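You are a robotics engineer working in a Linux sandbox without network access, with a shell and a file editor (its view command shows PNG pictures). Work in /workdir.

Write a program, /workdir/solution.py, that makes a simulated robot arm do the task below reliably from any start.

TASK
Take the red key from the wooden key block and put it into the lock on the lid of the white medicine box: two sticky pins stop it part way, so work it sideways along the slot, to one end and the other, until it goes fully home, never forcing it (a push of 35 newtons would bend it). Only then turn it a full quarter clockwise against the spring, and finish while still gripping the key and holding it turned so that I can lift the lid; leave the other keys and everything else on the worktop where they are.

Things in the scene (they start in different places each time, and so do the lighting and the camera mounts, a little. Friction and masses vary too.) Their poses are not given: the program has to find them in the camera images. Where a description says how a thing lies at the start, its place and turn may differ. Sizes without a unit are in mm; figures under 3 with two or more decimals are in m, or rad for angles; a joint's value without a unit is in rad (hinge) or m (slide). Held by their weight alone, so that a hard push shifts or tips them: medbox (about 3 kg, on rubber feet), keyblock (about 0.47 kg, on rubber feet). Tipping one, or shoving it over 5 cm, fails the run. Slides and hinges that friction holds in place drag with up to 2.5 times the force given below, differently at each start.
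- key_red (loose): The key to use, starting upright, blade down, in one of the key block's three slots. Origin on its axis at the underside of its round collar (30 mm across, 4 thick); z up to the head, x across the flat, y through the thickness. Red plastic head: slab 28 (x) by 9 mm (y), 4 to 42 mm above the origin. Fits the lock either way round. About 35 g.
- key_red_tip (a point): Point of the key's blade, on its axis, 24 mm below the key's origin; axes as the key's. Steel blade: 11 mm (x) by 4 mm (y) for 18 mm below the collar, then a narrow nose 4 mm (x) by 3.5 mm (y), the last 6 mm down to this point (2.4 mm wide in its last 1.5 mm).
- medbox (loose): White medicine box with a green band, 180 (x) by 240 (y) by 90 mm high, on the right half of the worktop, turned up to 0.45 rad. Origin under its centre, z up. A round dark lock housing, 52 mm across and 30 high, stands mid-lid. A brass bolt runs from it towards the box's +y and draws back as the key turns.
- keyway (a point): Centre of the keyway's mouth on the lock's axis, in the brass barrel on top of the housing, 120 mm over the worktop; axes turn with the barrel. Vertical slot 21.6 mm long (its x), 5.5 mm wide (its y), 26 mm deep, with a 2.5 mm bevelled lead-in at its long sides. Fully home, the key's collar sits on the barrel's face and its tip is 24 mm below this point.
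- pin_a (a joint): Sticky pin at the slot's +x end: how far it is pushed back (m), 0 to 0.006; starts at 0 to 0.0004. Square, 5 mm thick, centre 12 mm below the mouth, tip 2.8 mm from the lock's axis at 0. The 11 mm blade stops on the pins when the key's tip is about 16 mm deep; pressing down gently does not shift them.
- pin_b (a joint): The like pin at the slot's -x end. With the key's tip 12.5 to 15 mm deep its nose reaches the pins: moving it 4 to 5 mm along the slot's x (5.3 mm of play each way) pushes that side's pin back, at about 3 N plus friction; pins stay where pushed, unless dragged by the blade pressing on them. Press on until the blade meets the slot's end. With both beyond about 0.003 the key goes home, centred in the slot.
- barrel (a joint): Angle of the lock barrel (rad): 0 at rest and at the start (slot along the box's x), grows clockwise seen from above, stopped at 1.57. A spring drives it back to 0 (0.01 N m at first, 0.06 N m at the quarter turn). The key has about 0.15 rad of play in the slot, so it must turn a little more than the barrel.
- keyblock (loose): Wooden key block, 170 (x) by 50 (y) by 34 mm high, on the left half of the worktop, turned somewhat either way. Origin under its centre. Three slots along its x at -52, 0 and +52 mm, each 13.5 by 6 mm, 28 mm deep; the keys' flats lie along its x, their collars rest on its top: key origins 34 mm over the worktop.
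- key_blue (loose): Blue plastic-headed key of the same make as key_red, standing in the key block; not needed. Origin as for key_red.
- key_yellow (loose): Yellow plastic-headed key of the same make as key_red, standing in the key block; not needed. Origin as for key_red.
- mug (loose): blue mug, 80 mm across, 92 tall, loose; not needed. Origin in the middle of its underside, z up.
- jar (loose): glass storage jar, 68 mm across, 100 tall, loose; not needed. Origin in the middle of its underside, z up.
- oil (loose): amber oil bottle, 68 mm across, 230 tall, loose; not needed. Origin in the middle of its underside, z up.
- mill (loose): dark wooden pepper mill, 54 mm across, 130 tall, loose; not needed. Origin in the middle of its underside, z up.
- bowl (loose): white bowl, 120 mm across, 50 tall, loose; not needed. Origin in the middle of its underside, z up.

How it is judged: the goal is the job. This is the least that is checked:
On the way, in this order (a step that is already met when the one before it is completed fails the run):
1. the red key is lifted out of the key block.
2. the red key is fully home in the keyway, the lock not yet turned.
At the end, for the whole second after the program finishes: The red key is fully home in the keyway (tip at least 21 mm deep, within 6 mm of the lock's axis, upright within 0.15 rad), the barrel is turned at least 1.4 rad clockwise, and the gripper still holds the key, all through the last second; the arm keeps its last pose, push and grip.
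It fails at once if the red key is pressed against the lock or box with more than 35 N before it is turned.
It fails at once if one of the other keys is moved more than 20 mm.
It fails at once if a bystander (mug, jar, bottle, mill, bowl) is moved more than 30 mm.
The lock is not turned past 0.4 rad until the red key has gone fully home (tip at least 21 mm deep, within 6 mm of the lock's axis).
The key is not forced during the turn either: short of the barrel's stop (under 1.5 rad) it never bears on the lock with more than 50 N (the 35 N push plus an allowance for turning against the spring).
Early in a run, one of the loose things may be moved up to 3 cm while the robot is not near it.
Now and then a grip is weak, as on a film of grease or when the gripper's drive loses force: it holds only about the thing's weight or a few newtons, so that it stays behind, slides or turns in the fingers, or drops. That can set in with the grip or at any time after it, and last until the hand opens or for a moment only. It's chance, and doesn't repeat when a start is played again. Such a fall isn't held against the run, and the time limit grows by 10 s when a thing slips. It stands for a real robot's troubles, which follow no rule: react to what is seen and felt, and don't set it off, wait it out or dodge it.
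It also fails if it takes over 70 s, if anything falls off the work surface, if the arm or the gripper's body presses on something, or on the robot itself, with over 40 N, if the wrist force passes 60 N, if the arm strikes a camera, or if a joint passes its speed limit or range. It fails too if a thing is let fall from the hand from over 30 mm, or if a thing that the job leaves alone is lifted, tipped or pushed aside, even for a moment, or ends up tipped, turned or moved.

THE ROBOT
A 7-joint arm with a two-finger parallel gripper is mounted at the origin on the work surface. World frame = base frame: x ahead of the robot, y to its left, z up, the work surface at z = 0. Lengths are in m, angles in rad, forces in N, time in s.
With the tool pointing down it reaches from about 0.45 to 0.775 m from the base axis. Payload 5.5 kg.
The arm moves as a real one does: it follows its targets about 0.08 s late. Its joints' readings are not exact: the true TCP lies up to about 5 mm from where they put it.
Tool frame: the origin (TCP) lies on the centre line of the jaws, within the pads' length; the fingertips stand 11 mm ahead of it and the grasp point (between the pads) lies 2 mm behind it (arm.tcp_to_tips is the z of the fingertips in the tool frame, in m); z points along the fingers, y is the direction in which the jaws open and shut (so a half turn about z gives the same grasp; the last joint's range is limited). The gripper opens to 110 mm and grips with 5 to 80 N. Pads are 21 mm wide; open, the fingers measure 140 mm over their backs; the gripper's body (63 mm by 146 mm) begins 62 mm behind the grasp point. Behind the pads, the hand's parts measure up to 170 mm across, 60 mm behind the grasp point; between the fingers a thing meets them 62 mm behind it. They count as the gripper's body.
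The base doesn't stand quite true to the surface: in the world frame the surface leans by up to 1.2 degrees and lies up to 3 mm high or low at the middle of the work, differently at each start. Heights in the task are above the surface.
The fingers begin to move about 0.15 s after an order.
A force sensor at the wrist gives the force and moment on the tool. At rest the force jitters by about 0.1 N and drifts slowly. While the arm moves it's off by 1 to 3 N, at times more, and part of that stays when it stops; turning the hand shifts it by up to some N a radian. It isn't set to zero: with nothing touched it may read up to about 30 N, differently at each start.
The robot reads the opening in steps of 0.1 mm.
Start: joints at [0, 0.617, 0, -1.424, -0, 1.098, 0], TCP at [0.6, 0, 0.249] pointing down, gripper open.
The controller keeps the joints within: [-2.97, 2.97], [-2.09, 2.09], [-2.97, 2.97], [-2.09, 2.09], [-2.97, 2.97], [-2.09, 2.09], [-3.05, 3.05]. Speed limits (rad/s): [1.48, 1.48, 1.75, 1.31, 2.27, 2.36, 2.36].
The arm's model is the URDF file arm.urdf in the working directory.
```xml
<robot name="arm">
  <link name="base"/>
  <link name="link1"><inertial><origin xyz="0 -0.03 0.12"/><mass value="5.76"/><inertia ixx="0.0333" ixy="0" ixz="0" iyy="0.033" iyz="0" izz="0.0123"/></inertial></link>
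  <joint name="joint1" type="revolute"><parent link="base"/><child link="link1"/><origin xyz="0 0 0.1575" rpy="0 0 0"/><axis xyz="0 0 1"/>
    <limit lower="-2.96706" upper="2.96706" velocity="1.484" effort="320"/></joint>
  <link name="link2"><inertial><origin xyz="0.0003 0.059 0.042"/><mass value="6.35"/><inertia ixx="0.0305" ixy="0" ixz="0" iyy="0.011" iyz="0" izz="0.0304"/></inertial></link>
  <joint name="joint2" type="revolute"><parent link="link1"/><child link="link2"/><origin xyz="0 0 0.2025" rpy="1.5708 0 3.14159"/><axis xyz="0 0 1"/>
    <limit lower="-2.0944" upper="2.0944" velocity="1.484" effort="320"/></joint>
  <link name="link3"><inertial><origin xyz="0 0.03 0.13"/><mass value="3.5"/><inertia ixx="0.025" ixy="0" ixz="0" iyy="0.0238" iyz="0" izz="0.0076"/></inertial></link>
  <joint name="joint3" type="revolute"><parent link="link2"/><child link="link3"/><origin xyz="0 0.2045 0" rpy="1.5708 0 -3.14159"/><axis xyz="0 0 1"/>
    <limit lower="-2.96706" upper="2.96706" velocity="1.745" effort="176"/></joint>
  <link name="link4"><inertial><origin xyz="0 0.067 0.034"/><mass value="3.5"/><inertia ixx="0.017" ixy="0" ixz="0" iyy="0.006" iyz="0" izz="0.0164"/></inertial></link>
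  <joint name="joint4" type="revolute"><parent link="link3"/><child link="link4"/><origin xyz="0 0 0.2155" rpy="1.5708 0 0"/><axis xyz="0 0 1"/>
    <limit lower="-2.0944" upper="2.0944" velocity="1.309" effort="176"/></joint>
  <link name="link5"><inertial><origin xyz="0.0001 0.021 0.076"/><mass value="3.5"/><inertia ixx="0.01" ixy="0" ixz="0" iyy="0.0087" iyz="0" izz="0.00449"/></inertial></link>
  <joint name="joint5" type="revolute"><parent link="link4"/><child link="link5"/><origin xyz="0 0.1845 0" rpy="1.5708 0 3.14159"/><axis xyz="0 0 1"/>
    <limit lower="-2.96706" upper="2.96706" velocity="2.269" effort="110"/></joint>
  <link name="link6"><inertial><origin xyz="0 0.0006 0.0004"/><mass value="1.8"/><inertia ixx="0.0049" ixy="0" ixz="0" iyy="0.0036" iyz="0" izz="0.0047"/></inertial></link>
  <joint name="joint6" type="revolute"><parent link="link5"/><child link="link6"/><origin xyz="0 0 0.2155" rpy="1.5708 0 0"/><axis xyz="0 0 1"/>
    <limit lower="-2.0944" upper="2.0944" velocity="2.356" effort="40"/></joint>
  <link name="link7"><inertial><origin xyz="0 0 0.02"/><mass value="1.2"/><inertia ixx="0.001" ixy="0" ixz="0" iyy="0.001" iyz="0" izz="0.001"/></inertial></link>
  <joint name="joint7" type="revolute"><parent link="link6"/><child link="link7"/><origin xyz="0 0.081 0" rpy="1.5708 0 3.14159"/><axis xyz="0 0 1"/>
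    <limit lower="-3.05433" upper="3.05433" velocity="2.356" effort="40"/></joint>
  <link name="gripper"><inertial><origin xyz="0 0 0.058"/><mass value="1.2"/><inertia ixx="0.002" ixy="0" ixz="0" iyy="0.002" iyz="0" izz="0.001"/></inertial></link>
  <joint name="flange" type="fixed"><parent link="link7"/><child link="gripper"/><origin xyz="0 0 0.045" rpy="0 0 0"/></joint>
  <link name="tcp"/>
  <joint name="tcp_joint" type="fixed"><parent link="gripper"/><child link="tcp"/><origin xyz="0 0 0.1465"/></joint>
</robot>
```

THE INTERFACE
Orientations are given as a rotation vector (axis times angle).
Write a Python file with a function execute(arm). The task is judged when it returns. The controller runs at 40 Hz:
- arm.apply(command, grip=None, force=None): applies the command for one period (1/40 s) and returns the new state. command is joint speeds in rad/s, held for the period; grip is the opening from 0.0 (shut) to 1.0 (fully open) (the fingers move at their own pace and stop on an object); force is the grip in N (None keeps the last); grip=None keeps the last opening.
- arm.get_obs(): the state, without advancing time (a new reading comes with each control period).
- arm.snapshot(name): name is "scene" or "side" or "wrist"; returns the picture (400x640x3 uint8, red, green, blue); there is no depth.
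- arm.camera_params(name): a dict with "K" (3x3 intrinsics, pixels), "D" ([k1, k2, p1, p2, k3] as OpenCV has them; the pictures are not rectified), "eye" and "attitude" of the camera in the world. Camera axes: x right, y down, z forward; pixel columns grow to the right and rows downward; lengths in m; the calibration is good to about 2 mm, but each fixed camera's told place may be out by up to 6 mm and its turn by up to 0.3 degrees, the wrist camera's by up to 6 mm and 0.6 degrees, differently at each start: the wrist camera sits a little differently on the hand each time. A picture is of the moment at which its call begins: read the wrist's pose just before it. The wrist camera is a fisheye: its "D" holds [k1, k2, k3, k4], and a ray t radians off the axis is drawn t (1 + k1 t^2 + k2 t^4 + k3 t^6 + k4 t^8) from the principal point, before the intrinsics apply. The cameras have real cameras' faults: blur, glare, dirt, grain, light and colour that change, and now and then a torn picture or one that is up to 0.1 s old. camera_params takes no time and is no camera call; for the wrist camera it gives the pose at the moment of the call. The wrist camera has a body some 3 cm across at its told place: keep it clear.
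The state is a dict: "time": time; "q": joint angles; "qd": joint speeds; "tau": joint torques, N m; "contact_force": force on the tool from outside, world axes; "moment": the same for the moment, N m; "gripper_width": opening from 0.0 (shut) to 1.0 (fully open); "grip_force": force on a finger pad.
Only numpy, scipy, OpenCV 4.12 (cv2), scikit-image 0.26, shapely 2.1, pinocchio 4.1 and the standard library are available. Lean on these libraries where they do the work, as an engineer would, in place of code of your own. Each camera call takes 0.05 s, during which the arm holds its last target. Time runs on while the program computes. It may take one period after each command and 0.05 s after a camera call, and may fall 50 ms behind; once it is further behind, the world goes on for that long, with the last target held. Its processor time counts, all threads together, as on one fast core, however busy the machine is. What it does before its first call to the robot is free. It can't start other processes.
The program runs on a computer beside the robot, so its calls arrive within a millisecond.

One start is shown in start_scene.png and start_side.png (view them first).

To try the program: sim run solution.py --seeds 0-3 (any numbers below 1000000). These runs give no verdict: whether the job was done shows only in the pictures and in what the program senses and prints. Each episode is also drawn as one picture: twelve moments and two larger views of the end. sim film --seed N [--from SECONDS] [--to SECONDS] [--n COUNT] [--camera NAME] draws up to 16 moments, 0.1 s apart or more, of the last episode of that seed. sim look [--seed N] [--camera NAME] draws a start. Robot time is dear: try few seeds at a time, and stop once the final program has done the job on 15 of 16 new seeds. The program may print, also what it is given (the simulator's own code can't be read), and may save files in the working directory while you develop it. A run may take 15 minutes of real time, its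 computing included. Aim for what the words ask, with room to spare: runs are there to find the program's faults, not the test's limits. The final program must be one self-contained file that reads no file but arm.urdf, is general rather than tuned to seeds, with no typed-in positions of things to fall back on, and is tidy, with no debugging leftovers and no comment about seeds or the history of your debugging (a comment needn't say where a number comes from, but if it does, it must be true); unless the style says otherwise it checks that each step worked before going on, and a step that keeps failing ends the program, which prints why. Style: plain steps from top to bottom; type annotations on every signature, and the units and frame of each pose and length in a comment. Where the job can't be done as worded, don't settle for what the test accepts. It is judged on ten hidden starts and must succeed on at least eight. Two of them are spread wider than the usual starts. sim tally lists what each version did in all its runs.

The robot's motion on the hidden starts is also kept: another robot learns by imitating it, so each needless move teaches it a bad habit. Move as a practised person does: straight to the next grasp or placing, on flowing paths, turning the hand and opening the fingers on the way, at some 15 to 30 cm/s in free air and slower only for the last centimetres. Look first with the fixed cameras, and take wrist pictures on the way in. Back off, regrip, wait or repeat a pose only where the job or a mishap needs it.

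View /workdir/start_scene.png

View /workdir/start_side.png

```bash
cd /workdir; ls -la; sim --help; sim run --help; sim look --help; sim film --help; nproc; python3 -V
```

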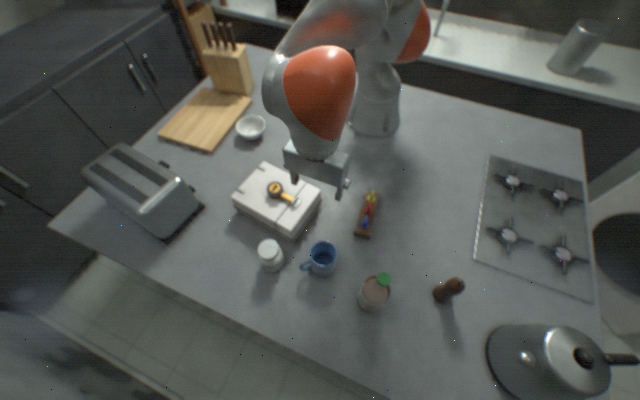

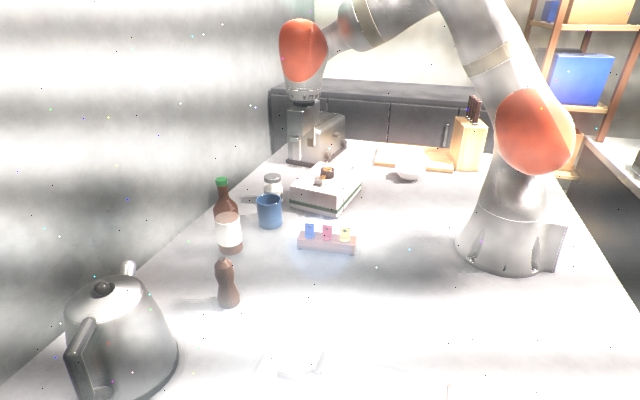

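```text
total 640
drwxr-xr-x  3 agent agent   4096 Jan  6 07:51 .
drwxr-xr-x 23 root  root    4096 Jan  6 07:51 ..
-rw-r--r--  1 agent agent   3287 Jan  1  1970 arm.urdf
drwxr-xr-x  2 agent agent   4096 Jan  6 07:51 pics
-rw-r--r--  1 agent agent 380762 Jan  1  1970 start_scene.png
-rw-r--r--  1 agent agent 256893 Jan  1  1970 start_side.png
usage: sim [-h] {run,look,film,tally} ...

positional arguments:
  {run,look,film,tally}

options:
  -h, --help            show this help message and exit
usage: sim run [-h] [--seeds SEEDS] [--film] program

positional arguments:
  program

options:
  -h, --help     show this help message and exit
  --seeds SEEDS
  --film
usage: sim look [-h] [--seed SEED] [--camera CAMERA]

options:
  -h, --help       show this help message and exit
  --seed SEED
  --camera CAMERA
usage: sim film [-h] [--seed SEED] [--from START] [--to STOP] [--n N]
                [--camera CAMERA]

options:
  -h, --help       show this help message and exit
  --seed SEED
  --from START
  --to STOP
  --n N
  --camera CAMERA
4
Python 3.13.15
```

```bash
cd /workdir; mkdir -p d; cat > probe.py <<'E'
import numpy as np, cv2, pickle, time, os
def execute(arm):
    np.set_printoptions(precision=4,suppress=True)
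    o=arm.get_obs(); print(o, arm.tcp_to_tips, [a for a in dir(arm) if not a.startswith('_')])
    rec={}
    for n in ['scene','side','wrist']:
        p=arm.camera_params(n); print(n,p)
        rec[n]=(p,[arm.snapshot(n) for _ in range(2)])
    rec['obs']=o
    pickle.dump(rec,open('d/start_%d.pkl'%(time.time()*1000),'wb'))
E
sim run probe.py --seeds 0-1; ls d pics; sim look --seed 0 --camera wrist; sim tally
```

```text
seed 0: ran (1.6 s)
  peaks (forces smoothed over 0.04 s; joint_speed as a share of its limit): {'wrist_N': 0.02, 'joint_speed': 0.0}
  printed:
    {'time': 0.0, 'q': array([-0.    ,  0.6173,  0.    , -1.4244,  0.    ,  1.0983,  0.    ]), 'qd': array([-0.0013, -0.0007, -0.0009, -0.0001,  0.0006,  0.0023,  0.0003]), 'tau': array([ -0.7129, -60.3558,  -0.8066,  24.7782,  -0.6741,  -0.0098,
             0.0426]), 'contact_force': array([  9.3359,  18.0757, -30.2852]), 'moment': array([ 0.8961, -0.398 ,  0.0375]), 'grip_force': 0.0, 'gripper_width': 1.0005067873303166} 0.011 ['IKError', 'apply', 'camera_params', 'get_obs', 'snapshot', 'tcp_to_tips']
    scene {'K': array([[275.2222,   0.    , 319.5   ],
           [  0.    , 275.2222, 199.5   ],
           [  0.    ,   0.    ,   1.    ]]), 'D': array([-0.0033,  0.0014,  0.    ,  0.    ,  0.    ]), 'eye': array([0.9634, 0.1565, 0.8704]), 'attitude': array([-1.5599, -2.2815,  0.6057])}
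    side {'K': array([[360.225 ,   0.    , 321.2333],
           [  0.    , 359.8583, 200.35  ],
           [  0.    ,   0.    ,   1.    ]]), 'D': array([-0.0533,  0.0613,  0.0001,  0.0002, -0.0203]), 'eye': array([0.2558, 0.9671, 0.6257]), 'attitude': array([-0.3932,  2.5416, -1.5444])}
    wrist {'K': array([[213.93,   0.  , 334.67],
           [  0.  , 214.3 , 199.88],
           [  0.  ,   0.  ,   1.  ]]), 'D': array([-0.0184, -0.0066,  0.0014, -0.0001]), 'eye': array([0.6685, 0.0196, 0.3758]), 'attitude': array([ 2.0767, -2.0768, -0.2825])}
seed 1: ran (1.6 s)
  peaks (forces smoothed over 0.04 s; joint_speed as a share of its limit): {'wrist_N': 0.02, 'joint_speed': 0.0}
  printed:
    {'time': 0.0, 'q': array([ 0.    ,  0.6173,  0.    , -1.4244,  0.    ,  1.0983, -0.    ]), 'qd': array([-0.001 , -0.0002,  0.0014,  0.0008,  0.0008,  0.0006,  0.0005]), 'tau': array([  0.0358, -59.755 ,  -0.4107,  25.0877,  -0.6007,  -0.0468,
             0.0416]), 'contact_force': array([  2.7283, -17.1379,  -7.8069]), 'moment': array([-0.1241, -0.1434,  0.2616]), 'grip_force': 0.0, 'gripper_width': 1.0005067873303166} 0.011 ['IKError', 'apply', 'camera_params', 'get_obs', 'snapshot', 'tcp_to_tips']
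    scene {'K': array([[275.2222,   0.    , 319.5   ],
           [  0.    , 275.2222, 199.5   ],
           [  0.    ,   0.    ,   1.    ]]), 'D': array([-0.0033,  0.0014,  0.    ,  0.    ,  0.    ]), 'eye': array([0.9795, 0.1457, 0.8202]), 'attitude': array([-1.62  , -2.2013,  0.6253])}
    side {'K': array([[360.225 ,   0.    , 321.2333],
           [  0.    , 359.8583, 200.35  ],
           [  0.    ,   0.    ,   1.    ]]), 'D': array([-0.0533,  0.0613,  0.0001,  0.0002, -0.0203]), 'eye': array([0.2656, 0.989 , 0.63  ]), 'attitude': array([-0.3496,  2.5468, -1.5406])}
    wrist {'K': array([[213.93,   0.  , 334.67],
           [  0.  , 214.3 , 199.88],
           [  0.  ,   0.  ,   1.  ]]), 'D': array([-0.0184, -0.0066,  0.0014, -0.0001]), 'eye': array([0.6685, 0.0196, 0.3758]), 'attitude': array([ 2.0767, -2.0768, -0.2825])}
2 run
d:
start_1799221966551.pkl
start_1799221966816.pkl

pics:
picture: /workdir/pics/look_1.png
version 1, probe.py: 2 runs, on seeds 0-1; peak wrist force 0 N, highest fall 0 mm, largest shift of a thing to be left alone 0 mm
The program as it stands hasn't run.
```

View /workdir/pics/look_1.png

```bash
cd /workdir; rm d/*; sim run probe.py --seeds 0-11 | grep -E "eye|^seed" | grep -v "0.6685" | cut -c1-200 | sed 's/.*eye/eye/'; ls d pics; cat > mont.py <<'E'
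import pickle,glob,cv2,numpy as np
fs=sorted(glob.glob('d/start_*.pkl'))
R=[pickle.load(open(f,'rb')) for f in fs]
for n in ['scene','side','wrist']:
    ims=[r[n][1][0][:,:,::-1] for r in R]
    cv2.imwrite(f'm_{n}.png',np.vstack([np.hstack(ims[i:i+3]) for i in range(0,12,3)]))
E
python3 mont.py
```

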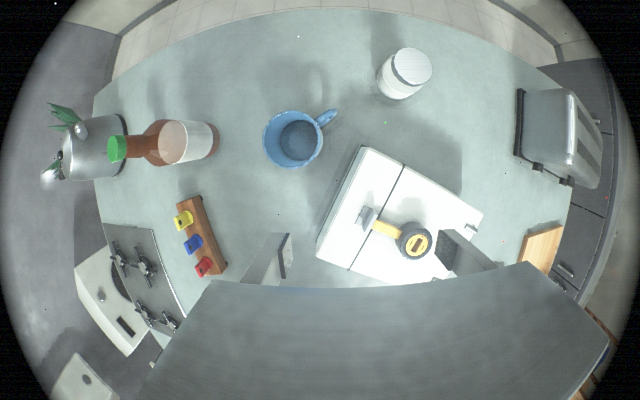

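```text
seed 0: ran (1.6 s)
eye': array([0.9634, 0.1565, 0.8704]), 'attitude': array([-1.5599, -2.2815,  0.6057])}
eye': array([0.2558, 0.9671, 0.6257]), 'attitude': array([-0.3932,  2.5416, -1.5444])}
seed 1: ran (1.6 s)
eye': array([0.9795, 0.1457, 0.8202]), 'attitude': array([-1.62  , -2.2013,  0.6253])}
eye': array([0.2656, 0.989 , 0.63  ]), 'attitude': array([-0.3496,  2.5468, -1.5406])}
seed 2: ran (1.6 s)
eye': array([0.9794, 0.1605, 0.8551]), 'attitude': array([-1.5583, -2.2863,  0.6332])}
eye': array([0.2492, 0.9831, 0.6604]), 'attitude': array([-0.3829,  2.5453, -1.5114])}
seed 3: ran (1.6 s)
eye': array([0.9646, 0.152 , 0.8603]), 'attitude': array([-1.5965, -2.2792,  0.6146])}
eye': array([0.223 , 0.9943, 0.6101]), 'attitude': array([-0.3563,  2.4994, -1.5788])}
seed 4: ran (1.6 s)
eye': array([0.9892, 0.185 , 0.8499]), 'attitude': array([-1.5877, -2.2191,  0.6677])}
eye': array([0.2784, 0.9634, 0.6438]), 'attitude': array([-0.347 ,  2.5759, -1.5476])}
seed 5: ran (1.6 s)
eye': array([0.9698, 0.1393, 0.8534]), 'attitude': array([-1.5424, -2.2911,  0.5963])}
eye': array([0.2385, 0.974 , 0.6481]), 'attitude': array([-0.3355,  2.526 , -1.5276])}
seed 6: ran (1.6 s)
eye': array([0.977 , 0.1574, 0.8554]), 'attitude': array([-1.5997, -2.2387,  0.6177])}
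eye': array([0.2648, 0.9723, 0.6352]), 'attitude': array([-0.388 ,  2.5477, -1.5817])}
seed 7: ran (1.6 s)
eye': array([0.9496, 0.1355, 0.8346]), 'attitude': array([-1.5997, -2.2654,  0.6115])}
eye': array([0.2312, 0.9593, 0.6468]), 'attitude': array([-0.3332,  2.5481, -1.4808])}
seed 8: ran (1.6 s)
eye': array([1.0021, 0.1668, 0.823 ]), 'attitude': array([-1.5688, -2.2139,  0.7045])}
eye': array([0.2748, 0.9767, 0.6507]), 'attitude': array([-0.3597,  2.5558, -1.5461])}
seed 9: ran (1.6 s)
eye': array([0.9819, 0.1792, 0.8309]), 'attitude': array([-1.5521, -2.2659,  0.6543])}
eye': array([0.2772, 0.995 , 0.6305]), 'attitude': array([-0.4167,  2.5554, -1.556 ])}
seed 10: ran (1.6 s)
eye': array([0.9778, 0.1646, 0.8471]), 'attitude': array([-1.5605, -2.2906,  0.605 ])}
eye': array([0.2816, 0.9878, 0.6637]), 'attitude': array([-0.4039,  2.5748, -1.5422])}
seed 11: ran (1.6 s)
eye': array([0.9512, 0.1882, 0.8505]), 'attitude': array([-1.5468, -2.2975,  0.6512])}
eye': array([0.2573, 0.9761, 0.6435]), 'attitude': array([-0.3397,  2.5657, -1.5149])}
d:
start_1799221979636.pkl
start_1799221979657.pkl
start_1799221983360.pkl
start_1799221983976.pkl
start_1799221986449.pkl
start_1799221986654.pkl
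start_1799221990355.pkl
start_1799221990559.pkl
start_1799221993196.pkl
start_1799221993719.pkl
start_1799221996387.pkl
start_1799221996687.pkl

pics:
look_1.png
```

View /workdir/m_scene.png

View /workdir/m_side.png

View /workdir/m_wrist.png

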